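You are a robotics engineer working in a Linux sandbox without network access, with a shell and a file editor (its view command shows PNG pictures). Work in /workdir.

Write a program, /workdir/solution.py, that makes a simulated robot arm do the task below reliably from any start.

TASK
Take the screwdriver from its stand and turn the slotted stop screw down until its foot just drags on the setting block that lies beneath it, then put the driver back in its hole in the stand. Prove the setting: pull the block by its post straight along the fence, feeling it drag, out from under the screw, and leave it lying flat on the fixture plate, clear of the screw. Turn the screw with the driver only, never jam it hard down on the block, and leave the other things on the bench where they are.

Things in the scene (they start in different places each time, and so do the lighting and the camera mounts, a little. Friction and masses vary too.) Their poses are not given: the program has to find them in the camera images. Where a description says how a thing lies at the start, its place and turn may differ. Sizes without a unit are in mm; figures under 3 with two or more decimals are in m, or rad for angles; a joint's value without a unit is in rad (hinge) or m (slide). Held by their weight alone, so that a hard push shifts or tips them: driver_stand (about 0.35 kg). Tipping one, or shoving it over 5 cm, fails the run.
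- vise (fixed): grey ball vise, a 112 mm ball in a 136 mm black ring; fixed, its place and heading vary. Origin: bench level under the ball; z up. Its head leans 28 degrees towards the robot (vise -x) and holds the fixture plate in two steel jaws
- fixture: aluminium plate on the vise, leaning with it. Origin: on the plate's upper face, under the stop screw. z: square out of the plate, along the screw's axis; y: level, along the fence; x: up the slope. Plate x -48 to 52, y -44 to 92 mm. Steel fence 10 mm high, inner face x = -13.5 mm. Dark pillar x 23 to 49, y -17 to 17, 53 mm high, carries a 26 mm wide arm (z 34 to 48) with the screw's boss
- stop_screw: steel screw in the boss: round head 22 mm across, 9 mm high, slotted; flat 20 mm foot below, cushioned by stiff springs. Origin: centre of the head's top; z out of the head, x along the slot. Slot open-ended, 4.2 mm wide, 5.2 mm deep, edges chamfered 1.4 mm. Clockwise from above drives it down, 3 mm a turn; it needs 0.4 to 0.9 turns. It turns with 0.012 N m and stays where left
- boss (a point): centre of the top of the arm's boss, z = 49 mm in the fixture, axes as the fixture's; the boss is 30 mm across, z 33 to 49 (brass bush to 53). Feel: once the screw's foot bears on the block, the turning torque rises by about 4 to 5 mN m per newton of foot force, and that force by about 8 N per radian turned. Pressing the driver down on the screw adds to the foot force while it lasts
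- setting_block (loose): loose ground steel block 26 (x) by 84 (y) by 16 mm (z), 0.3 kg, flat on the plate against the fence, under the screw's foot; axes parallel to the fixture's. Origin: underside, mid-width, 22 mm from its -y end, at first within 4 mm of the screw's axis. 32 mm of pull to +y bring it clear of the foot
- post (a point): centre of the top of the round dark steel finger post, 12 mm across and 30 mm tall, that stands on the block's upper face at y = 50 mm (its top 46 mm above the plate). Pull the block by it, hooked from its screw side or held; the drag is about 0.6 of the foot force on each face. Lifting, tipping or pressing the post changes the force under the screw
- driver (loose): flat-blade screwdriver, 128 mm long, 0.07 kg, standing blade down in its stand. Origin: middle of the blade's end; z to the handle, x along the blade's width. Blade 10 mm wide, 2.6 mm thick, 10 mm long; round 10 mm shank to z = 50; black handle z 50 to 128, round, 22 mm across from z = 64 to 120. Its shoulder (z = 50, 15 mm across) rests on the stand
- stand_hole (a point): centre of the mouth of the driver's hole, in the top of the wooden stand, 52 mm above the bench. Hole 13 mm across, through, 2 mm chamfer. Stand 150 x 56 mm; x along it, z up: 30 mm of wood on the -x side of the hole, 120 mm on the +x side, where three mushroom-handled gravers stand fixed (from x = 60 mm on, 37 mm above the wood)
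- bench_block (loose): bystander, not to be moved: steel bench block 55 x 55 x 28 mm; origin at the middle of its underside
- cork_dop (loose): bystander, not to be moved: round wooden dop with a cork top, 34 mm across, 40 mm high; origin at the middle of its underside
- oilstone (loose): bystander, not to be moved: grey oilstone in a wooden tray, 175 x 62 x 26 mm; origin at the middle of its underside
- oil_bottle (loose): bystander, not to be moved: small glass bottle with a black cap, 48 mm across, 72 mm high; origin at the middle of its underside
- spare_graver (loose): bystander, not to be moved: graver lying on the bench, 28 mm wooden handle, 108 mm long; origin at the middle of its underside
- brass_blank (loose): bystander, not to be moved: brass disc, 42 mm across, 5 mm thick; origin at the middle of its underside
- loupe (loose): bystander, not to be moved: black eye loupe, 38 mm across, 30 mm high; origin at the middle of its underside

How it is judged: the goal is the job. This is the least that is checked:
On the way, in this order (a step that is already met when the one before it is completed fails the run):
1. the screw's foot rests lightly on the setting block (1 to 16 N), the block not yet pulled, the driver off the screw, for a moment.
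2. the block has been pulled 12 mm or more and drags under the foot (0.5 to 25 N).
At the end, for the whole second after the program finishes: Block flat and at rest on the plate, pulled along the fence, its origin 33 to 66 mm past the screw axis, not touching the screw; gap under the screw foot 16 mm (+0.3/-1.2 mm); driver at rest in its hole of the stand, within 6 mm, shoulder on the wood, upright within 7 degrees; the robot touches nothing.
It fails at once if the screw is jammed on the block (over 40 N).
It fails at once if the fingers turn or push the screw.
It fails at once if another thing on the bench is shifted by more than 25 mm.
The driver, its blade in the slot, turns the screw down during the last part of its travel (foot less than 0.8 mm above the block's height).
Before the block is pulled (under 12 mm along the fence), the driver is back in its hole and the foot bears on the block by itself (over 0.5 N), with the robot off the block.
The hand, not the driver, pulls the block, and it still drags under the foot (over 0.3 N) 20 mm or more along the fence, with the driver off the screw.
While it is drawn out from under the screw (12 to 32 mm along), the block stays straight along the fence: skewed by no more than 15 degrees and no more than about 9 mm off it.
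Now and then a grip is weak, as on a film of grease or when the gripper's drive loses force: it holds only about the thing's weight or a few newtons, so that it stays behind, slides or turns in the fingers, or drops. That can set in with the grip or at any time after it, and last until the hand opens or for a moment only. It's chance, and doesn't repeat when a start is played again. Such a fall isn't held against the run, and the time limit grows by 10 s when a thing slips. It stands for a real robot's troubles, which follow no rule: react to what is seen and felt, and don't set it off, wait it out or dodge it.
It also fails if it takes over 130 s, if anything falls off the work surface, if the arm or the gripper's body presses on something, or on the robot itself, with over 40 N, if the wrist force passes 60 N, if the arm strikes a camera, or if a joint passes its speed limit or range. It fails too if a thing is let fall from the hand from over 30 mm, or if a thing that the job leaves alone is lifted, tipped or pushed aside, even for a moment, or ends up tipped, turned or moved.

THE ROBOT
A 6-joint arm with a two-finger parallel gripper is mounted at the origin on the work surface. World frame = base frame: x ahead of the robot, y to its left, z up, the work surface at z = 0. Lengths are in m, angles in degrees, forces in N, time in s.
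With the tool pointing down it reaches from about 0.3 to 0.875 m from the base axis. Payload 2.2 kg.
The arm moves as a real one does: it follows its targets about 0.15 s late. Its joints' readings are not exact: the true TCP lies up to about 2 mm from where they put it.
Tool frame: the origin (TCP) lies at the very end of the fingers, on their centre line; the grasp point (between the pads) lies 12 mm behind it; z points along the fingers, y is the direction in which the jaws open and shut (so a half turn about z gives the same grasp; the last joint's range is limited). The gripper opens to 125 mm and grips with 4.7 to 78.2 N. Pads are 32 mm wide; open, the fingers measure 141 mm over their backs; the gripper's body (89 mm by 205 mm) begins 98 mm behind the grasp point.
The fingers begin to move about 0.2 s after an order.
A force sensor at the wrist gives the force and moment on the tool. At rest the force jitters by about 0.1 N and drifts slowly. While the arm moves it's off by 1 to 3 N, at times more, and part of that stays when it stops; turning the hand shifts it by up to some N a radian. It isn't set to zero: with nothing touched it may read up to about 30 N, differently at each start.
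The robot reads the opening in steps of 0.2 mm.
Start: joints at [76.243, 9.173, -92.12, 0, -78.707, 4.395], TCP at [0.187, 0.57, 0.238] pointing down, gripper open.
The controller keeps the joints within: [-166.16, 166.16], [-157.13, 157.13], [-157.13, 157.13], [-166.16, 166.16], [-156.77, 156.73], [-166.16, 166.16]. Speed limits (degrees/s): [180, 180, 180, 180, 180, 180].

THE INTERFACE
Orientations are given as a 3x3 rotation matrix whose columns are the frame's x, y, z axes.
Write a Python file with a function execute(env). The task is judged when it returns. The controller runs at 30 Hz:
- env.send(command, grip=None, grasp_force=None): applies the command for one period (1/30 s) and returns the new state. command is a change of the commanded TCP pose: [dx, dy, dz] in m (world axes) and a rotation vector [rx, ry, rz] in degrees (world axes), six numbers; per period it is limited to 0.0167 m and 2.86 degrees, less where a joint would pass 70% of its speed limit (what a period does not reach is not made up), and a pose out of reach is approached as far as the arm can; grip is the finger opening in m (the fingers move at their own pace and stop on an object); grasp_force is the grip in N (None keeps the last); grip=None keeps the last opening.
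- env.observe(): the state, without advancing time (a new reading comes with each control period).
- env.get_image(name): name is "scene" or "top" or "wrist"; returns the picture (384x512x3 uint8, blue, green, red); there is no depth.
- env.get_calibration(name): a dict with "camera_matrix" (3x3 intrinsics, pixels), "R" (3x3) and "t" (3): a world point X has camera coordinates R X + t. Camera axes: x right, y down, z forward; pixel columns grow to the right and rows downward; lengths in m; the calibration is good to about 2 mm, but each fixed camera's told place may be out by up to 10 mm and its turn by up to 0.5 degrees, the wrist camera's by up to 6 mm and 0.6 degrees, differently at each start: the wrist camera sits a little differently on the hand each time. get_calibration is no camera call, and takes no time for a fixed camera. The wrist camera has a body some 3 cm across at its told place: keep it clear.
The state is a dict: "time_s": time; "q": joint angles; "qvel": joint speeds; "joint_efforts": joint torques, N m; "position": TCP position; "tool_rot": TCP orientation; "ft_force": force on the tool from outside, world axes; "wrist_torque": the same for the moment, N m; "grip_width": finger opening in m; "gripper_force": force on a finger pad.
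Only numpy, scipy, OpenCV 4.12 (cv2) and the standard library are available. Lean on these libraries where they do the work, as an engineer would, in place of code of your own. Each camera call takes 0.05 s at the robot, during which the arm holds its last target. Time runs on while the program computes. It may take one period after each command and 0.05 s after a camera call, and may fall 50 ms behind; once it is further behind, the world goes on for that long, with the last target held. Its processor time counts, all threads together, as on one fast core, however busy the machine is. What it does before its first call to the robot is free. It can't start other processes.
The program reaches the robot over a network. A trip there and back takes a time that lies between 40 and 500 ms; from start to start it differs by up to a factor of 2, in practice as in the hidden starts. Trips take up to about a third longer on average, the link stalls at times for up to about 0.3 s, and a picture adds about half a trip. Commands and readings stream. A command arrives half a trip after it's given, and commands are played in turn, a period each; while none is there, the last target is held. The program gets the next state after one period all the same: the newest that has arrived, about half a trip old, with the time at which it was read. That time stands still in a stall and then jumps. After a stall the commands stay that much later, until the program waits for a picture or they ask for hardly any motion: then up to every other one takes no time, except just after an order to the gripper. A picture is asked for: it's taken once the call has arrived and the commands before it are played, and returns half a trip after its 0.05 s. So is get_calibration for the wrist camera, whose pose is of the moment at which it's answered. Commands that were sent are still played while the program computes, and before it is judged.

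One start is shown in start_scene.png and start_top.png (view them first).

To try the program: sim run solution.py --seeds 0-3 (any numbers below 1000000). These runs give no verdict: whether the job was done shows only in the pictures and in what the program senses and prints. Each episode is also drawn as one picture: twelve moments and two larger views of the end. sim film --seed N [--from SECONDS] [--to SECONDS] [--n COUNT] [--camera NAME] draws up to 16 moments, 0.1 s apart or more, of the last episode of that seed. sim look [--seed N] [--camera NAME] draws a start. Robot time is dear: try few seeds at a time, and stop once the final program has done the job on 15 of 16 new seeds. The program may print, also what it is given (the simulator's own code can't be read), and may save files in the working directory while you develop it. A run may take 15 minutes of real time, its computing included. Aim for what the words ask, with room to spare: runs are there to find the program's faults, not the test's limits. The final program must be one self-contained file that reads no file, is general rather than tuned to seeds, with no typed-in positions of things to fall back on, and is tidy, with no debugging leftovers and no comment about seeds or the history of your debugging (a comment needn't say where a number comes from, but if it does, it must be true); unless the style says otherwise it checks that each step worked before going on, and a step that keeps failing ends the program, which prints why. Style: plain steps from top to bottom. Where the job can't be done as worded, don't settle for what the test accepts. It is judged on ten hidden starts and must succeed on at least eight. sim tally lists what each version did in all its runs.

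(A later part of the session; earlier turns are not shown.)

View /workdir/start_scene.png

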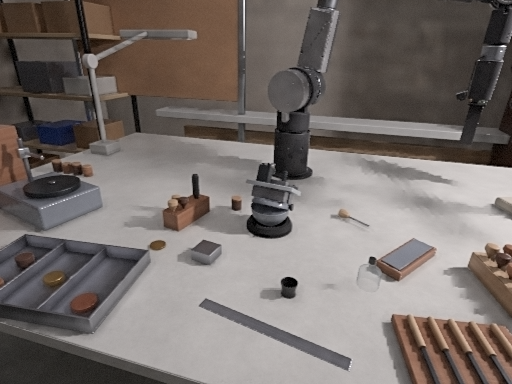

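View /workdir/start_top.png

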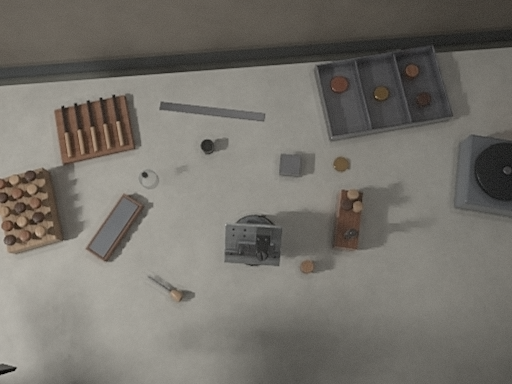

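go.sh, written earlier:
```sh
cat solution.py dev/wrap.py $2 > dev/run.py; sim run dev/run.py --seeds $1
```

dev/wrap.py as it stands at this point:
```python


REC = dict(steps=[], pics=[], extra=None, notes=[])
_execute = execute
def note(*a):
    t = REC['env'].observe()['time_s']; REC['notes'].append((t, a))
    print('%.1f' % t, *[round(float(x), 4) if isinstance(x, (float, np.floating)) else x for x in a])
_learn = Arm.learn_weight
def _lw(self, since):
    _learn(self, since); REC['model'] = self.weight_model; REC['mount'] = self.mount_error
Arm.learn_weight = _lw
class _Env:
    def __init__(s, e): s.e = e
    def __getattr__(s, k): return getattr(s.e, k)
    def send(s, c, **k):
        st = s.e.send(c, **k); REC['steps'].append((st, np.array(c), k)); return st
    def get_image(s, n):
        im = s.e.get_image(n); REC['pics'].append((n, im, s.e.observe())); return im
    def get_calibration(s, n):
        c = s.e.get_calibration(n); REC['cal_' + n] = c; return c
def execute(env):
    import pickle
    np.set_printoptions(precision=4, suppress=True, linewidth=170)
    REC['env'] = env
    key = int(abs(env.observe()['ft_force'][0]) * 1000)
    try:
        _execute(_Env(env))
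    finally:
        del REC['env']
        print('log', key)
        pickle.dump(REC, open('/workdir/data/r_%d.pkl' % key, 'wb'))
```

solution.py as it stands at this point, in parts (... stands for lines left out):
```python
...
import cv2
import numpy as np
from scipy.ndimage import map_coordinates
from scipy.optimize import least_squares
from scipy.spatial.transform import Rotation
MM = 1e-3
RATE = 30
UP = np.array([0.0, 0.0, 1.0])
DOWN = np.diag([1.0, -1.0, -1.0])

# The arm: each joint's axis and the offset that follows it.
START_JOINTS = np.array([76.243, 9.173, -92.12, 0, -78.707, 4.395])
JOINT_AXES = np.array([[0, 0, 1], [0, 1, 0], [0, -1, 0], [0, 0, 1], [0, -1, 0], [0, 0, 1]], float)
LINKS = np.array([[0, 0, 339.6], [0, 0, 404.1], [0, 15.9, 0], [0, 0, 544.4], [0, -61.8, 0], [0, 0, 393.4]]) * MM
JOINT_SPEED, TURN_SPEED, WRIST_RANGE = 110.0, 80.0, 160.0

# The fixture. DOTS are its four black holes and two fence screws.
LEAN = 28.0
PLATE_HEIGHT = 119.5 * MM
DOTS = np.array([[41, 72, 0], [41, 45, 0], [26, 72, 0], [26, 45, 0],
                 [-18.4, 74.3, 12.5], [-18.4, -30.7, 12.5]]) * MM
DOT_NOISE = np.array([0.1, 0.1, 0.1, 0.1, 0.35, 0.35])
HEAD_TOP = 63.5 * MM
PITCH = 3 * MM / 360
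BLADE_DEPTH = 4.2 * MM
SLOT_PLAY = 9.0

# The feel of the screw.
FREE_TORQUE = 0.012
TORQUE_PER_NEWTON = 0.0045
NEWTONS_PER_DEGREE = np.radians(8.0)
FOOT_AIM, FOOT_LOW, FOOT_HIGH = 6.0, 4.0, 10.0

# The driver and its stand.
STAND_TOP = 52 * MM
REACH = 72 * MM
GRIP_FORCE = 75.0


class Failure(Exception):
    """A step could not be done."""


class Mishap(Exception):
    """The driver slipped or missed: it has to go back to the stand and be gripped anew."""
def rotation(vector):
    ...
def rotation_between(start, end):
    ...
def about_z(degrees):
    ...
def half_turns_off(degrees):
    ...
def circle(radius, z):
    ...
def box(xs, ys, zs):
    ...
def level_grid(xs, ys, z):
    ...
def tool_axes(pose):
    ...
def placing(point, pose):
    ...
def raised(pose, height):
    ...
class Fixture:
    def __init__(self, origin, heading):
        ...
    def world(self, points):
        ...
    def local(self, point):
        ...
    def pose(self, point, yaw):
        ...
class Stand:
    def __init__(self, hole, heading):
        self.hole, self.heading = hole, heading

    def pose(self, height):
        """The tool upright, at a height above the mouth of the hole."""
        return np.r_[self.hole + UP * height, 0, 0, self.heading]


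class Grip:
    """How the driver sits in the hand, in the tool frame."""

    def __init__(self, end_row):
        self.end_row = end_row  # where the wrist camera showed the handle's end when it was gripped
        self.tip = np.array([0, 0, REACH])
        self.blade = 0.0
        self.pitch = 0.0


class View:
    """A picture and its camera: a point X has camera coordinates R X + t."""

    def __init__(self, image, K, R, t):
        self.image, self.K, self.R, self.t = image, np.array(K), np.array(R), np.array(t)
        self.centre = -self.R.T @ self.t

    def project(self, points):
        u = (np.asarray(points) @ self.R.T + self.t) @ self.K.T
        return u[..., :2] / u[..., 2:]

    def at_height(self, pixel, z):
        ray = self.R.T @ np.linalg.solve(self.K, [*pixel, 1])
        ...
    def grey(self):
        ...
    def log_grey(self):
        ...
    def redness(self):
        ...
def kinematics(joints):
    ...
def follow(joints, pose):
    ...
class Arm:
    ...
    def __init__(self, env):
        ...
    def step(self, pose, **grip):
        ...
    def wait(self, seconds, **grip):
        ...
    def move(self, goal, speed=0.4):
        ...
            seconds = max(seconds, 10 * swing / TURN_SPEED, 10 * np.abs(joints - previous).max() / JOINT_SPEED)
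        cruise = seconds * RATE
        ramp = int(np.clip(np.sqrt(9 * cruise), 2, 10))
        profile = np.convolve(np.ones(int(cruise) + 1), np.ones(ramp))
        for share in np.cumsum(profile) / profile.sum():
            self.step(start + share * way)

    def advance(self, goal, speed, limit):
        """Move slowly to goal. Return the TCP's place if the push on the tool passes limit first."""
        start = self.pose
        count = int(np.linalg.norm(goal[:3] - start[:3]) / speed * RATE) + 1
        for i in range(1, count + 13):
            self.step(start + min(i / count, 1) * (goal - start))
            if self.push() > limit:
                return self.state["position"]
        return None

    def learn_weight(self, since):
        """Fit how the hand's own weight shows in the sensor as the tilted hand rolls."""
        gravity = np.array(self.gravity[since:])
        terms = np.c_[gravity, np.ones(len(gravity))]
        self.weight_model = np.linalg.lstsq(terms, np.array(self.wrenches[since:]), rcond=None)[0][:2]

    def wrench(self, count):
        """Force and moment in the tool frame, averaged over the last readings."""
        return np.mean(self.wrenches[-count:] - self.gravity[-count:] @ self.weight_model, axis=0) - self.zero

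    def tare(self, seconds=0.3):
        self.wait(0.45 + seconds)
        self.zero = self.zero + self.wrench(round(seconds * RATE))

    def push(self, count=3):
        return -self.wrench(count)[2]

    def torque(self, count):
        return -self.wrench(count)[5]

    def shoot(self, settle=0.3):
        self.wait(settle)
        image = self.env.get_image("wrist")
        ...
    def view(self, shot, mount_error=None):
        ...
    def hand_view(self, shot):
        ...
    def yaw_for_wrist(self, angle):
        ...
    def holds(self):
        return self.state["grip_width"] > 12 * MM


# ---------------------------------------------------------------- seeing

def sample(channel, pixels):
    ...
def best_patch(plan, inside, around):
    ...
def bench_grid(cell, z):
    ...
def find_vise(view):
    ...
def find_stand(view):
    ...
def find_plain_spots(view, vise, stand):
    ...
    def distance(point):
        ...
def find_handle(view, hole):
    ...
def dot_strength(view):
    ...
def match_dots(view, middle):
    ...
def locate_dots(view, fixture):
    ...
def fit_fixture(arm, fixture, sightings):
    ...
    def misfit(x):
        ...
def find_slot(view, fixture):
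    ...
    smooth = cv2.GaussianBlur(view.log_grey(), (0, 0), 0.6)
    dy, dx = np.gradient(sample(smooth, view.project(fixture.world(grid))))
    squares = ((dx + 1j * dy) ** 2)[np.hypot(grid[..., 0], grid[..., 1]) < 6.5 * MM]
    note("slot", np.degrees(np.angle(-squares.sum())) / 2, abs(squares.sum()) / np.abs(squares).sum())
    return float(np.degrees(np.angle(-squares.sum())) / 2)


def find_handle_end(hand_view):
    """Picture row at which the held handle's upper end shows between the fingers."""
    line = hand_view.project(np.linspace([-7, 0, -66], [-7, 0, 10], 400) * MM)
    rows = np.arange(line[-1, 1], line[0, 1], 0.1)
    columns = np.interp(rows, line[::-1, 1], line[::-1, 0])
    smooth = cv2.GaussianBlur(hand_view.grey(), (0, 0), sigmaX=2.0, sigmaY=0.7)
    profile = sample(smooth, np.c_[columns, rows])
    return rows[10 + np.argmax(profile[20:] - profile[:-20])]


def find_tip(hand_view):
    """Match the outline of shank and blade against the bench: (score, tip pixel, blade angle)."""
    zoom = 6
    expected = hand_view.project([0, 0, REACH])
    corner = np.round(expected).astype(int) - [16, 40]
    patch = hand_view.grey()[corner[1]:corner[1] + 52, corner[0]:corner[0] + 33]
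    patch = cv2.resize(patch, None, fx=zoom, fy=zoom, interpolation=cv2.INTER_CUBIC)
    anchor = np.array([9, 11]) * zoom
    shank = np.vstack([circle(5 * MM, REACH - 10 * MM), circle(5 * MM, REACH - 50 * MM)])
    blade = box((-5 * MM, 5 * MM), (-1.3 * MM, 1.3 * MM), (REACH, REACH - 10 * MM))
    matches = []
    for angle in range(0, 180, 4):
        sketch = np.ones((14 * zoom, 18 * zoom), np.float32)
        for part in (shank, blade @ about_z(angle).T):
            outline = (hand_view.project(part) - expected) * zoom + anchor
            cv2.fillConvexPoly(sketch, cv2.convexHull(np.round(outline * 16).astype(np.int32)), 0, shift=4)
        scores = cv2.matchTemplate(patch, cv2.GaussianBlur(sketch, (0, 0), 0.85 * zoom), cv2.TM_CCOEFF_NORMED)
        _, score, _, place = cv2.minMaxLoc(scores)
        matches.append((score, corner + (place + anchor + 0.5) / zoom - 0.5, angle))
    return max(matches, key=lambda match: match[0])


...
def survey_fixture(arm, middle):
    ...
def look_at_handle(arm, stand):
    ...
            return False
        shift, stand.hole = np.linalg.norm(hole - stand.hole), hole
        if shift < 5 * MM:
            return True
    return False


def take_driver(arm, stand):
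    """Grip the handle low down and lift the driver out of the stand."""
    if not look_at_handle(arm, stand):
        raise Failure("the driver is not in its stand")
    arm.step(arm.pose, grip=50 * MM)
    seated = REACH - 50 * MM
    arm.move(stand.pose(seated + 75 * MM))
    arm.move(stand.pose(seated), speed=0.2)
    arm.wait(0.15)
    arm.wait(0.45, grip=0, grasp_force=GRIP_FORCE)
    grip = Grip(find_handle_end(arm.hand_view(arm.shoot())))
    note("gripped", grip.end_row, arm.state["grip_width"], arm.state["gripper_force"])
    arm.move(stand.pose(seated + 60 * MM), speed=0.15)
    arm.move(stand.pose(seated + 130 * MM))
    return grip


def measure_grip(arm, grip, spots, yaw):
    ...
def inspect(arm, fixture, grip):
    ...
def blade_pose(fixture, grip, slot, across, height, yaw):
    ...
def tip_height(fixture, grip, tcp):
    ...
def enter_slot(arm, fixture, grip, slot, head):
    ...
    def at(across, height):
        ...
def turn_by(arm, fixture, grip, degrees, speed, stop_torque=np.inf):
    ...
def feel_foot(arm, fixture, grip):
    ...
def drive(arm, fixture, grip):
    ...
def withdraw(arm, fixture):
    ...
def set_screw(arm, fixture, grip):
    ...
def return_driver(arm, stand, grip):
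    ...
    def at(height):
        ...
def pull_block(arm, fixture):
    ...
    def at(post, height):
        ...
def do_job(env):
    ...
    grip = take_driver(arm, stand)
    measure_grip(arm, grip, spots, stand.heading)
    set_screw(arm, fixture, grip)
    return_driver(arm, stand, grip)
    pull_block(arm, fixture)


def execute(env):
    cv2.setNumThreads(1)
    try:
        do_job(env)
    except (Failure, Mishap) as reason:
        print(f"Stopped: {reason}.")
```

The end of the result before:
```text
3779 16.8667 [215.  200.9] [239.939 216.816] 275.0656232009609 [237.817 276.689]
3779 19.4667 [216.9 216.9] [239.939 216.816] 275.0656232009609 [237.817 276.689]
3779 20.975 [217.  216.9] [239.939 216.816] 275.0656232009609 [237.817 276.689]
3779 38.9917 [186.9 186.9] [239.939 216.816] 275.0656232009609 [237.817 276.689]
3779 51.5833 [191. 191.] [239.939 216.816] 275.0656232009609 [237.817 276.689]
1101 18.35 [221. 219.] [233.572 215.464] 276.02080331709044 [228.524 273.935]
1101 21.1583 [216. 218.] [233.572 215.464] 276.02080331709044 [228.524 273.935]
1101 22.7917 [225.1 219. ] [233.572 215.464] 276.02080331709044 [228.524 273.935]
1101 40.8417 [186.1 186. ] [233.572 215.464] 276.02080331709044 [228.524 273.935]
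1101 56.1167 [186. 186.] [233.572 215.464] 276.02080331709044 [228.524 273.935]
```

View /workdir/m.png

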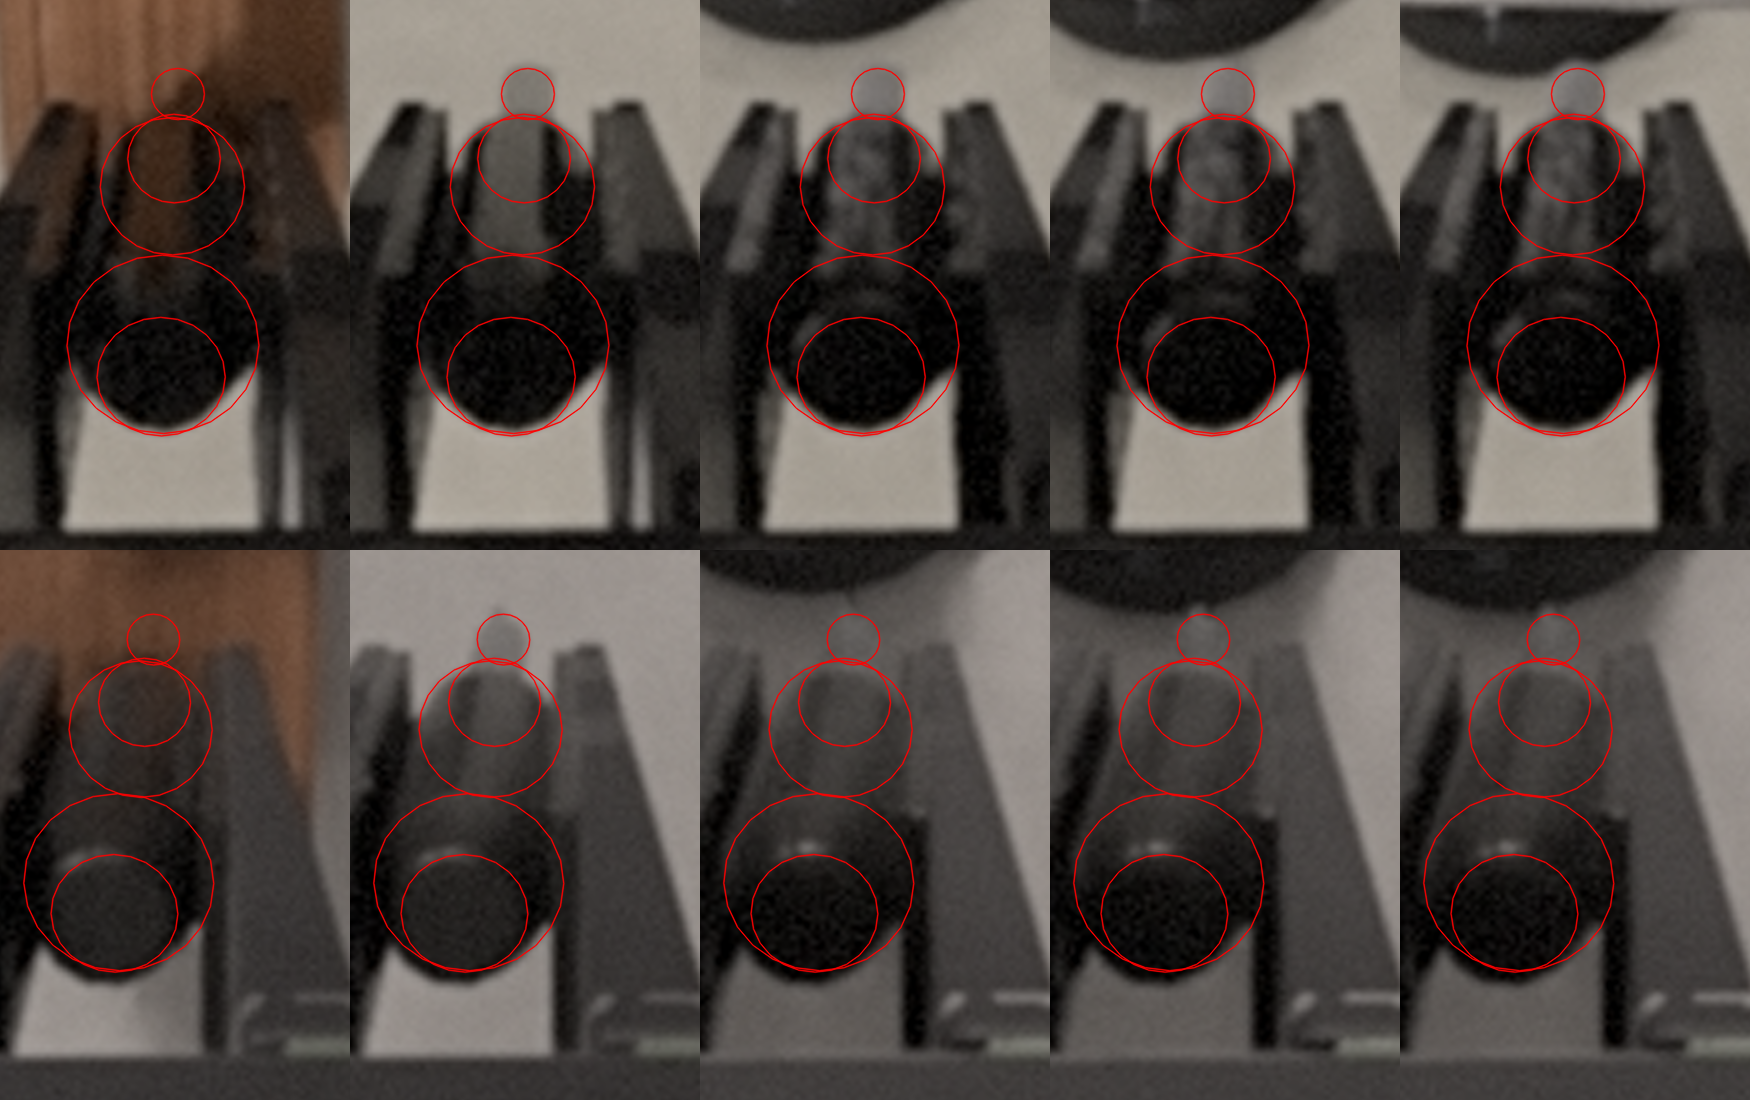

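```bash
cd /workdir; python3 - <<'E'
s=open('solution.py').read()
def rep(a,b):
    global s
    assert s.count(a)==1,(s.count(a),a); s=s.replace(a,b)
def between(a,b,new):
    global s
    i=s.index(a); j=s.index(b,i); s=s[:i]+new+s[j:]
rep("JOINT_SPEED, TURN_SPEED, WRIST_RANGE = 110.0, 80.0, 160.0\n","JOINT_SPEED, TURN_SPEED, WRIST_RANGE = 110.0, 80.0, 160.0\nSENSOR_TO_TCP = 258 * MM\n")
rep("HEAD_TOP = 63.5","HEAD_TOP = 63.8")
rep("SLOT_PLAY = 9.0","SLOT_PLAY = 8.0")
rep("FOOT_AIM, FOOT_LOW, FOOT_HIGH = 6.0, 4.0, 10.0","FOOT_LOW, FOOT_AIM, FOOT_HIGH = 4.0, 7.0, 11.0\nLEAST_DRAG, MOST_DRAG = 2.8, 28.0")
rep("REACH = 72 * MM\n","SHOULDER = 50 * MM\nREACH = 72 * MM  # from the TCP to the end of the held blade\nDRIVER_WEIGHT = 0.69\n")
between("class Grip:","class View:",'''class Grip:
    """How the driver sits in the hand, in the tool frame."""

    def __init__(self, hand_view):
        self.end_row = find_handle_end(hand_view)
        self.offset = least_squares(lambda x: hand_view.project(self.point(*HANDLE_END, x[0] * MM))[1] - self.end_row,
                                    [0.0]).x[0] * MM
        self.tip, self.pitch, self.blade = self.point(0, 0, self.offset), 0.0, 0.0

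    @staticmethod
    def point(x, z, offset, slide=0.0, pitch=0.0):
        """A point of the driver, after it has slid out along the pads and pivoted between them."""
        pivot = np.array([0, 0, -22 * MM])
        return pivot + rotation([0, pitch, 0]) @ ([offset + x, 0, REACH + slide - z] - pivot)


''')
rep("GRIP_FORCE = 75.0\n","GRIP_FORCE = 75.0\nHANDLE_END, HANDLE_FOOT = (-7 * MM, 128 * MM), (8 * MM, 64 * MM)  # (x, z) on the outline the wrist camera sees\n")
between("    def advance(self","    def learn_weight",'''    def advance(self, goal, speed, felt):
        """Move slowly to goal. If felt() comes true on the way, stop and return where the TCP was."""
        start = self.pose
        count = int(np.linalg.norm(goal[:3] - start[:3]) / speed * RATE) + 1
        for i in range(1, count + 1 + round(DELAY * RATE)):
            self.step(start + min(i / count, 1) * (goal - start))
            if felt():
                return self.state["position"]
        return None

    def press(self, goal, speed, limit):
        return self.advance(goal, speed, lambda: -self.wrench(3)[2] > limit)

''')
rep("RATE = 30\n","RATE = 30\nDELAY = 0.5  # seconds from a command until its effect is read\n")
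between("    def tare(self","    def torque(",'''    def tare(self, seconds=0.2):
        self.wait(DELAY + seconds)
        self.zero = self.zero + self.wrench(round(seconds * RATE))

    def side_force(self, reach, count=3):
        """Tool-frame force across the tool at reach beyond the TCP; the moments show it most finely."""
        moment = self.wrench(count)[3:]
        return np.array([moment[1], -moment[0], 0]) / (SENSOR_TO_TCP + reach)

''')
rep('''        return self.state["grip_width"] > 12 * MM
''','''        return self.state["grip_width"] > 12 * MM

    def grips_firmly(self):
        return self.holds() and self.state["gripper_force"] > GRIP_FORCE / 2
''')
between("def find_handle_end","def find_tip",'''def edge_along(hand_view, x, y, z_from, z_to, sign):
    """Strongest step to lighter (sign 1) or darker down the picture of a line along the tool: (row, size)."""
    line = hand_view.project(np.linspace([x, y, z_to], [x, y, z_from], 50))
    rows = np.arange(np.ceil(line[0, 1]), line[-1, 1])
    smooth = cv2.GaussianBlur(hand_view.grey(), (0, 0), sigmaX=1.2, sigmaY=0.8)
    slope = sign * np.gradient(sample(smooth, np.c_[np.interp(rows, line[:, 1], line[:, 0]), rows]))
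    peak = 1 + np.argmax(slope[1:-1])
    before, top, after = slope[peak - 1:peak + 2]
    return rows[peak] + np.clip(0.5 * (before - after) / min(before - 2 * top + after, -1e-6), -1, 1), top


def find_handle_end(hand_view):
    """Picture row at which the held handle's upper end shows between the fingers."""
    return edge_along(hand_view, HANDLE_END[0], 0, -68 * MM, 10 * MM, 1)[0]


def find_handle_foot(hand_view):
    """Picture row at which the handle's lower end shows on both sides of the shank."""
    return np.mean([edge_along(hand_view, HANDLE_FOOT[0], y, -30 * MM, 140 * MM, -1)[0] for y in (-7.5 * MM, 7.5 * MM)])


def unmoved(hand_view, grip):
    """Whether the handle's end still shows where it did when it was gripped."""
    z = REACH - HANDLE_END[1]
    row, size = edge_along(hand_view, HANDLE_END[0] + grip.offset, 0, z - 5 * MM, z + 5 * MM, 1)
    note("row", row - grip.end_row, size)
    return abs(row - grip.end_row) < 1.0 and size > 4


''')
between("def take_driver","def execute",'''def seat_driver(arm, stand, grip):
    """With the blade in the hole, lower the driver until its shoulder bears, and let go."""
    arm.step(arm.pose, grasp_force=25)
    arm.move(stand.driver_pose(grip, -SHOULDER + (4 * MM if grip.as_taken else 8 * MM)), speed=0.06)
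    arm.tare()
    touch = arm.press(stand.driver_pose(grip, -SHOULDER - 10 * MM), 4 * MM, 1.2)
    note("seat", None if touch is None else (touch[2] - grip.tip[2] - STAND_TOP) * 1000)
    if touch is not None:
        arm.move(np.r_[arm.pose[:2], touch[2] + 0.5 * MM, arm.pose[3:]], speed=0.05)
    let_go(arm, stand)


def let_go(arm, stand):
    arm.wait(DELAY, grip=50 * MM)
    arm.move(np.r_[arm.pose[:2], STAND_TOP + 110 * MM, arm.pose[3:]], speed=0.3)


def take_driver(arm, stand):
    """Grip the handle low down, try the grip with the blade still in the hole, and lift the driver out."""
    seated = REACH - SHOULDER
    for _ in range(4):
        if not look_at_handle(arm, stand):
            raise Failure("the driver is not in its stand")
        arm.step(arm.pose, grip=50 * MM)
        arm.move(stand.pose(seated + 75 * MM))
        arm.move(stand.pose(seated), speed=0.2)
        arm.wait(0.15)
        arm.wait(0.45, grip=0, grasp_force=GRIP_FORCE)
        grip = Grip(arm.hand_view(arm.shoot()))
        note("gripped", grip.end_row, grip.offset * 1000, arm.state["grip_width"], arm.state["gripper_force"])
        if not arm.grips_firmly():
            print("The grip is weak: gripping anew.")
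            let_go(arm, stand)
            continue
        stand.hole = stand.hole + tool_axes(arm.pose) @ [grip.offset, 0, 0]
        arm.move(raised(arm.pose, 25 * MM), speed=0.1)
        hand = arm.hand_view(arm.shoot(0.2))
        if arm.grips_firmly() and unmoved(hand, grip):
            arm.move(raised(arm.pose, 40 * MM), speed=0.15)
            arm.move(raised(arm.pose, 65 * MM))
            return grip
        print("The driver slid in the fingers: gripping anew.")
        grip.refit(hand, find_handle_end(hand))
        seat_driver(arm, stand, grip)
    raise Failure("the fingers do not hold the driver")


def view_in_hand(arm, spot, yaw):
    arm.move(np.r_[spot[:2], 205 * MM, 0, 0, yaw])
    hand = arm.hand_view(arm.shoot(0.1))
    if not arm.holds():
        raise Failure("the driver fell")
    return hand


def check_grip(arm, hand_view, grip):
    if not (arm.grips_firmly() and unmoved(hand_view, grip)):
        raise Mishap("the grip on the driver gave way")


def measure_blade(arm, grip, spots, yaw):
    """Find the tip's place and the blade's angle in the hand."""
    sightings = []
    for spot in spots:
        hand = view_in_hand(arm, spot, yaw)
        check_grip(arm, hand, grip)
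        sightings.append(find_tip(hand))
        note("tip", spot, *sightings[-1], hand.at_height(sightings[-1][1], REACH) * 1000)
        if sightings[-1][0] > 0.96:
            break
    score, pixel, grip.blade = max(sightings, key=lambda sighting: sighting[0])
    if score < 0.85:
        raise Mishap("the blade cannot be made out")
    grip.tip = hand.at_height(pixel, REACH)


def look_at_slot(arm, fixture, grip):
    """From just before the fixture, check the grip and return the slot's direction."""
    arm.move(fixture.pose([-50 * MM, 0, 165 * MM], fixture.heading))
    shot = arm.shoot(0.2)
    check_grip(arm, arm.hand_view(shot), grip)
    return find_slot(arm.view(shot), fixture)


def wound_back(fixture, grip, slot):
    """The yaw that lines the blade up with the slot and leaves the wrist the most travel."""
    return fixture.yaw_range[1] - (fixture.yaw_range[1] - slot - fixture.heading - grip.blade) % 180


def blade_pose(fixture, grip, slot, across, height, twist=0.0):
    """The blade's end at a height above the plate, and off the screw's axis across the slot."""
    point = about_z(slot) @ [0, across, height]
    return placing(grip.tip, fixture.pose(point, wound_back(fixture, grip, slot + twist)))


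def touch_head(arm, fixture, grip, slot):
    """Feel for the top of the screw's head beside the slot; return its height."""
    beside = 6.5 * MM
    arm.move(blade_pose(fixture, grip, slot, beside, HEAD_TOP + 18 * MM), speed=0.2)
    arm.move(blade_pose(fixture, grip, slot, beside, HEAD_TOP + 4 * MM), speed=0.1)
    arm.tare()
    touch = arm.press(blade_pose(fixture, grip, slot, beside, HEAD_TOP - 7 * MM), 4 * MM, 1.0)
    if touch is None:
        raise Mishap("the blade did not meet the screw's head")
    head = fixture.local(touch)[2] - grip.tip[2] + 0.3 * MM
    note("head", head * 1000)
    arm.move(blade_pose(fixture, grip, slot, beside, head + 2 * MM), speed=0.05)
    return head


def enter_slot(arm, fixture, grip, slot, head):
    """Lower the blade into the slot, a little short of its floor; try nearby if it meets the head."""
    for across, twist in ((0, 0), (2 * MM, 0), (-2 * MM, 0), (0, 30), (0, -30)):
        above = blade_pose(fixture, grip, slot, across, head + 1.5 * MM, twist)
        arm.move(above, speed=0.1)
        arm.tare(0.4)
        if arm.press(blade_pose(fixture, grip, slot, across, head - BLADE_DEPTH, twist), 5 * MM, 4.0) is None:
            note("in", across, twist, arm.wrench(5), arm.state["q"][5])
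            grip.blade += twist
            return
        note("blocked", arm.wrench(3), (fixture.local(arm.state["position"])[2] - REACH) * 1000)
        arm.move(above, speed=0.05)
    raise Mishap("the blade did not enter the slot")


class Stroke:
    """The blade in the slot: it follows the thread and yields sideways, so that it only twists the screw."""

    def __init__(self, arm, fixture, grip):
        self.arm, self.fixture, self.grip = arm, fixture, grip
        self.tip = fixture.local(arm.pose[:3] + tool_axes(arm.pose) @ grip.tip)
        self.gravity = arm.gravity[-1]

    def step(self, clockwise):
        arm = self.arm
        if not arm.holds() or np.abs(arm.wrench(3)[:3]).max() > 12:
            raise Mishap("the blade lost the slot")
        weight = DRIVER_WEIGHT * np.r_[arm.gravity[-1] - self.gravity, 0] * SENSOR_TO_TCP / (SENSOR_TO_TCP + REACH)
        force = self.fixture.axes.T @ arm.state["tool_rot"] @ (arm.side_force(REACH) - weight) * [1, 1, 0]
        self.tip += 0.2 * MM / RATE * force - [0, 0, PITCH * clockwise]
        arm.step(placing(self.grip.tip, self.fixture.pose(self.tip + 0.18 * MM * force, arm.pose[5] - clockwise)))

    def travel_left(self):
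        return self.arm.pose[5] - self.fixture.yaw_range[0]

    def turn(self, clockwise, speed=42, until=np.inf):
        """Turn by an angle, or until the wrist's travel ends or the torque reaches until."""
        angle = self.arm.pose[5] - np.clip(self.arm.pose[5] - clockwise, *self.fixture.yaw_range)
        count = int(abs(angle) / speed * RATE) + 1
        for _ in range(count):
            self.step(angle / count)
            if self.arm.torque(9) > until:
                return

    def steady_torque(self, seconds):
        for _ in range(round((DELAY + seconds) * RATE)):
            self.step(0)
        return self.arm.torque(round(seconds * RATE))

    def slacken(self):
        self.turn(-SLOT_PLAY, speed=60)


def drive(arm, fixture, grip):
    """Turn until the foot bears lightly (True) or the wrist has no more travel (False)."""
    stroke = Stroke(arm, fixture, grip)
    bearing = FREE_TORQUE + FOOT_LOW * TORQUE_PER_NEWTON
    stroke.turn(360, until=bearing)
    for _ in range(6):
        loaded = stroke.steady_torque(0.5)
        stroke.slacken()
        wound_up = stroke.travel_left() < SLOT_PLAY + 5
        if wound_up and loaded < bearing:
            return False
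        slack = stroke.steady_torque(0.6)
        arm.zero[5] -= slack
        force = (loaded - slack - FREE_TORQUE) / TORQUE_PER_NEWTON
        note("foot", force, loaded, slack, arm.side_force(REACH), arm.state["q"][5])
        if FOOT_LOW <= force <= FOOT_HIGH:
            return True
        if force > FOOT_HIGH:
            stroke.turn(-SLOT_PLAY - (force - 2) / NEWTONS_PER_DEGREE)
            stroke.turn(360, speed=25, until=bearing)
        elif wound_up:
            return False
        elif force > 1.5:
            stroke.turn(SLOT_PLAY + (FOOT_AIM - force) / NEWTONS_PER_DEGREE)
        else:
            stroke.turn(360, until=bearing)
    raise Mishap("the turning torque does not settle")


def withdraw(arm, fixture, distance):
    arm.move(arm.pose + np.r_[fixture.axes[:, 2] * distance, 0, 0, 0], speed=0.08)


def set_screw(arm, fixture, grip):
    """Turn the screw down in strokes, lifting the blade out to wind the wrist back between them."""
    slot = look_at_slot(arm, fixture, grip)
    head = touch_head(arm, fixture, grip, slot)
    for _ in range(4):
        enter_slot(arm, fixture, grip, slot, head)
        start = arm.pose[5]
        done = drive(arm, fixture, grip)
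        turned = start - arm.pose[5]
        withdraw(arm, fixture, 25 * MM)
        if done:
            return
        expected, slot = slot - turned, look_at_slot(arm, fixture, grip)
        note("stroke", turned, half_turns_off(slot - expected))
        if abs(half_turns_off(slot - expected)) > 20:
            raise Mishap("the screw did not follow the hand")
        head -= PITCH * turned
        arm.move(blade_pose(fixture, grip, slot, 0, head + 18 * MM), speed=0.2)
    raise Failure("the screw's foot does not come to bear")


def return_driver(arm, stand, grip, spots):
    """Put the driver back in its hole, allowing for any slip in the fingers."""
    arm.move(stand.pose(REACH + 85 * MM))
    if not unmoved(arm.hand_view(arm.shoot(0.1)), grip):
        hand = view_in_hand(arm, spots[0], stand.heading)
        grip.refit(hand, find_handle_end(hand), find_handle_foot(hand))
        arm.move(stand.driver_pose(grip, 50 * MM))
    margin = 3 * MM if grip.as_taken else 8 * MM
    hole = stand.hole
    for along, across in ((0, 0), (3, 0), (-3, 0), (0, 3), (0, -3), (6, 0), (-6, 0)):
        stand.hole = hole + about_z(stand.heading) @ [along, across, 0] * MM
        arm.move(stand.driver_pose(grip, margin), speed=0.2)
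        arm.tare()
        if arm.press(stand.driver_pose(grip, -margin - 2 * MM), 8 * MM, 4.0) is None:
            break
        note("missed", arm.wrench(3), (arm.state["position"][2] - grip.tip[2] - STAND_TOP) * 1000)
        arm.move(stand.driver_pose(grip, margin), speed=0.1)
    else:
        raise Failure("the driver does not find its hole")
    seat_driver(arm, stand, grip)


def hook_pose(fixture, post, height=25 * MM):
    """The pad of the finger on the screw's side against the post, when this is at y = post."""
    return fixture.pose([0, post - 6 * MM + HOOK_OPENING / 2, height], fixture.heading)


def drag(arm, count=3):
    return arm.side_force(0, count)[1]


def hook_post(arm, fixture):
    """Lower the open fingers around the post and take up the pull; return the drag that is felt."""
    behind = 42 * MM
    arm.step(arm.pose, grip=HOOK_OPENING)
    arm.move(raised(arm.pose, 50 * MM))
    arm.move(hook_pose(fixture, behind, 130 * MM))
    arm.move(hook_pose(fixture, behind, 50 * MM), speed=0.2)
    arm.tare()
    if arm.press(hook_pose(fixture, behind, 42 * MM), 8 * MM, 4.0) is not None:
        raise Failure("a finger came down on the post")
    arm.move(hook_pose(fixture, behind), speed=0.06)
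    arm.tare()
    if arm.advance(hook_pose(fixture, 62 * MM), 8 * MM, lambda: drag(arm) > 0.5) is None:
        raise Failure("the finger did not meet the post")
    arm.wait(DELAY + 0.1)
    note("hooked", drag(arm), fixture.local(arm.pose[:3])[1] * 1000 - 8)
    return drag(arm)


def unhook(arm, fixture):
    post = fixture.local(arm.pose[:3])[1] + 6 * MM - HOOK_OPENING / 2
    arm.move(hook_pose(fixture, post - 7 * MM), speed=0.04)
    arm.move(hook_pose(fixture, post - 7 * MM, 110 * MM), speed=0.15)


def pull_block(arm, fixture):
    """Draw the block along the fence, feeling it drag under the foot and then run free."""
    felt = []

    def overloaded():
        felt.append((fixture.local(arm.state["position"])[1] + 6 * MM - HOOK_OPENING / 2 - 50 * MM, drag(arm)))
        return drag(arm) > MOST_DRAG

    stuck = arm.advance(hook_pose(fixture, 98 * MM), 12 * MM, overloaded) is not None
    unhook(arm, fixture)
    if stuck:
        raise Failure("the block is held too hard to be pulled")
    places, drags = np.array(felt).T
    under, clear = np.median(drags[(places > 12 * MM) & (places < 26 * MM)]), np.median(drags[places > 41 * MM])
    if clear < 0.3 or under < clear + 1.0:
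        raise Failure(f"the pull did not prove the setting (drag {under:.1f} N under the foot, {clear:.1f} N clear)")
    print(f"Done: the block dragged with {under:.1f} N under the foot and {clear:.1f} N clear of it.")


def adjust_screw(arm, fixture, stand, spots):
    """Fetch the driver, set the screw and put the driver back; after a mishap, do it over."""
    for _ in range(3):
        grip = take_driver(arm, stand)
        try:
            measure_blade(arm, grip, spots, stand.heading)
            set_screw(arm, fixture, grip)
            done = True
        except Mishap as reason:
            print(f"Gripping the driver anew: {reason}.")
            arm.move(arm.pose - np.r_[tool_axes(arm.pose)[:, 2] * 60 * MM, 0, 0, 0], speed=0.12)
            done = False
        return_driver(arm, stand, grip, spots)
        if done:
            if not look_at_handle(arm, stand):
                raise Failure("the driver did not stay in its stand")
            return
    raise Failure("the screw could not be set in three tries")


def do_job(env):
    arm = Arm(env)
    told = env.get_calibration("top")
    top = View(env.get_image("top"), told["camera_matrix"], told["R"], told["t"])
    middle, stand = find_vise(top), find_stand(top)
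    spots = find_plain_spots(top, middle, stand)
    fixture = survey_fixture(arm, middle)
    for _ in range(2):
        adjust_screw(arm, fixture, stand, spots)
        if hook_post(arm, fixture) > LEAST_DRAG:
            pull_block(arm, fixture)
            return
        print("The block hardly drags: setting the screw again.")
        unhook(arm, fixture)
    raise Failure("the block does not drag under the foot")


''')
rep("except (Failure, Mishap) as reason","except Failure as reason")
rep("LEAST_DRAG, MOST_DRAG = 2.8, 28.0\n","LEAST_DRAG, MOST_DRAG = 2.8, 28.0\nHOOK_OPENING = 28 * MM\n")
rep('''        return np.r_[self.hole + UP * height, 0, 0, self.heading]
''','''        return np.r_[self.hole + UP * height, 0, 0, self.heading]

    def driver_pose(self, grip, height):
        """The held driver upright, the end of its blade at a height above the mouth of the hole."""
        tilt = grip.pitch * about_z(self.heading)[:2, 1]
        return placing(grip.tip, self.pose(height) + np.r_[0, 0, 0, tilt, 0])
''')
rep('''        self.tip, self.pitch, self.blade = self.point(0, 0, self.offset), 0.0, 0.0
''','''        self.tip, self.pitch, self.blade = self.point(0, 0, self.offset), 0.0, 0.0
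        self.as_taken = True

    def refit(self, hand_view, end_row, foot_row=None):
        """After a slip, find slide and pitch from the handle's ends; without foot_row, the slide alone."""
        def misfit(x):
            end, foot = (hand_view.project(self.point(*part, self.offset, x[0] * MM, x[1]))[1]
                         for part in (HANDLE_END, HANDLE_FOOT))
            return [end - end_row, x[1] if foot_row is None else foot - foot_row]

        slide, self.pitch = least_squares(misfit, [0.0, 0.0]).x
        self.tip, self.as_taken = self.point(0, 0, self.offset, slide * MM, self.pitch), False
        note("refit", slide, self.pitch, self.tip * 1000)
''')
open('solution.py','w').write(s)
w=open('dev/wrap.py').read()
w=w.replace("        print('log', key)","""        G = np.array([(s[0]['time_s'], s[0]['gripper_force'], s[0]['grip_width']) for s in REC['steps']])
        weak = G[(G[:, 2] > .015) & (G[:, 2] < .0225) & (G[:, 1] < 20), 0]
        if len(weak) > 8: print('WEAK', weak[np.r_[True, np.diff(weak) > 1]], len(weak))
        import os
        while os.path.exists('/workdir/data/r_%d.pkl' % key): key += 100000
        print('log', key)""")
open('dev/wrap.py','w').write(w)
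E
sed -i '/note("dots"/d' solution.py; sh go.sh 1-4
```

```text
seed 1: ran (77.91 s, 0.39 s of it while the program computed)
  peaks (forces smoothed over 0.04 s; joint_speed as a share of its limit): {'wrist_N': 18.19, 'joint_speed': 0.57}
  printed:
    11.7 fixture [0.5209 0.1473 0.1198] 15.9149 [-2.8731  1.4431  0.8255] [-0.5644 -0.3276  0.0663]
    14.6 handle [ 0.4372 -0.2808  0.052 ]
    15.6 handle [ 0.438  -0.2812  0.052 ]
    18.3 gripped 275.7985 -1.8945 0.0209 74.9983
    19.6 row -0.0969 36.4104
    22.3 row -0.0328 35.6186
    22.3 tip [0.36 0.   0.  ] 0.9896 [236.25 205.75] 168 [-1.0834 -0.2019 72.    ]
    23.8 row 0.0601 26.8764
    23.8 slot -58.4949 0.9354
    28.1 head 64.571
    31.1 in 0 0 [-0.0175  0.1     0.1005 -0.0151  0.0054  0.002 ] -98.5909
    41.9 row -0.0141 25.5883
    41.9 slot 56.5112 0.9429
    41.9 stroke 250.5056 5.5118
    45.7 in 0 0 [ 0.0516  0.1476 -0.0562 -0.0055  0.0048  0.0003] -33.746
    51.0 foot 4.6806 0.0416 0.0085 [-0.575  -0.9611  0.    ] 85.9874
    54.0 row -0.1213 35.6784
    60.2 seat -49.5773
    62.7 handle [ 0.4353 -0.2808  0.052 ]
    70.8 hooked 4.8647 54.3684
    Done: the block dragged with 4.7 N under the foot and 1.2 N clear of it.
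    log 101101
seed 2: ran (70.13 s, 0.36 s of it while the program computed)
  peaks (forces smoothed over 0.04 s; joint_speed as a share of its limit): {'wrist_N': 12.11, 'joint_speed': 0.58}
  printed:
    10.2 fixture [0.5503 0.0789 0.1194] -14.0803 [1.735  5.3752 1.6858] [-0.0828 -0.1113  0.18  ]
    12.7 handle [ 0.4907 -0.2736  0.052 ]
    13.5 handle [ 0.4903 -0.2732  0.052 ]
    15.9 gripped 274.9505 1.009 0.0209 74.9989
    17.1 row 0.0142 44.1231
    19.5 row -0.1353 47.1984
    19.5 tip [ 0.385 -0.015  0.   ] 0.9855 [242.5833 205.4167] 112 [ 0.7837  0.3772 72.    ]
    21.0 row -0.164 48.1079
    21.0 slot -33.8676 0.8365
    24.9 head 63.7406
    27.8 in 0 0 [-0.1009 -0.0588 -0.1106 -0.0045  0.      0.0053] -23.6931
    36.1 row -0.191 48.0985
    36.1 slot -15.8439 0.9729
    36.1 stroke 176.3286 14.3523
    40.5 in 0 0 [-0.1766  0.0307 -0.0415  0.0025  0.0068  0.0031] -41.7641
    44.5 foot 4.9418 0.0378 0.0036 [0.855  0.0293 0.    ] 20.1632
    46.8 row -0.1201 45.2598
    52.9 seat -49.684
    55.1 handle [ 0.4901 -0.2734  0.052 ]
    63.2 hooked 5.158 55.0667
    Done: the block dragged with 5.3 N under the foot and 0.6 N clear of it.
    log 282
seed 3: ran (74.18 s, 0.36 s of it while the program computed)
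  peaks (forces smoothed over 0.04 s; joint_speed as a share of its limit): {'wrist_N': 10.45, 'joint_speed': 0.55}
  printed:
    10.2 fixture [0.538  0.0189 0.1198] 3.0839 [ 0.524   0.2944 -1.2315] [-0.3471 -0.3681  0.0373]
    12.9 handle [ 0.465  -0.2674  0.052 ]
    13.7 handle [ 0.4654 -0.267   0.052 ]
    16.1 gripped 270.0863 0.1647 0.0209 74.9983
    17.2 row 0.001 47.7858
    19.3 row 0.0762 46.4695
    19.3 tip [ 0.395 -0.09   0.   ] 0.9904 [240.25   202.0833] 164 [ 0.3855  0.5847 72.    ]
    20.6 row 0.0947 44.0223
    20.6 slot -89.1144 0.937
    24.3 head 64.1513
    27.2 in 0 0 [ 0.4656  1.4869 -0.1797 -0.5404  0.242  -0.0057] -66.3091
    37.0 row 0.1028 42.8937
    37.0 slot 52.6757 0.9534
    37.0 stroke 218.2574 0.0475
    40.7 in 0 0 [ 0.2946  1.5703 -0.3197 -0.535   0.1586 -0.0117] -27.999
    45.4 foot 3.8055 0.0362 0.0071 [0.5806 1.3835 0.    ] 67.1904
    48.5 foot 6.3627 0.0412 0.0006 [0.181  0.4764 0.    ] 89.9799
    51.2 row -0.0553 45.4868
    57.2 seat -49.5136
    59.5 handle [ 0.464  -0.2662  0.052 ]
    67.1 hooked 4.1929 53.3158
    Done: the block dragged with 4.1 N under the foot and 0.8 N clear of it.
    log 3440
seed 4: ran (61.83 s, 0.39 s of it while the program computed)
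  peaks (forces smoothed over 0.04 s; joint_speed as a share of its limit): {'wrist_N': 13.46, 'joint_speed': 0.57}
  printed:
    10.4 fixture [0.5793 0.0521 0.1185] -14.0075 [ 3.0053 -1.3228  3.461 ] [-0.2231 -0.6815 -0.319 ]
    13.1 handle [ 0.507  -0.2376  0.052 ]
    13.9 handle [ 0.5082 -0.238   0.052 ]
    16.4 gripped 263.9057 0.5122 0.0209 74.9981
    17.6 row 0.0041 48.9529
    19.9 row 0.0623 41.8781
    19.9 tip [ 0.425 -0.01   0.   ] 0.9897 [240.5833 200.4167] 12 [-0.2963 -0.1315 72.    ]
    21.4 row 0.1719 44.5683
    21.4 slot -34.3566 0.927
    26.0 head 64.9194
    29.0 in 0 0 [-0.1359 -0.1602  0.07   -0.0327 -0.0092 -0.0015] -109.3018
    36.0 foot 4.7996 0.0407 0.0071 [-0.4222  0.2889  0.    ] 80.8772
    38.7 row 0.0123 46.7645
    44.7 seat -49.3292
    47.0 handle [ 0.5071 -0.2376  0.052 ]
    54.7 hooked 4.7633 53.0526
    Done: the block dragged with 4.9 N under the foot and 1.1 N clear of it.
    log 8546
seed 1 drawn, picture: /workdir/pics/film_13_1.png
seed 2 drawn, picture: /workdir/pics/film_13_2.png
seed 3 drawn, picture: /workdir/pics/film_13_3.png
seed 4 drawn, picture: /workdir/pics/film_13_4.png
4 run
```

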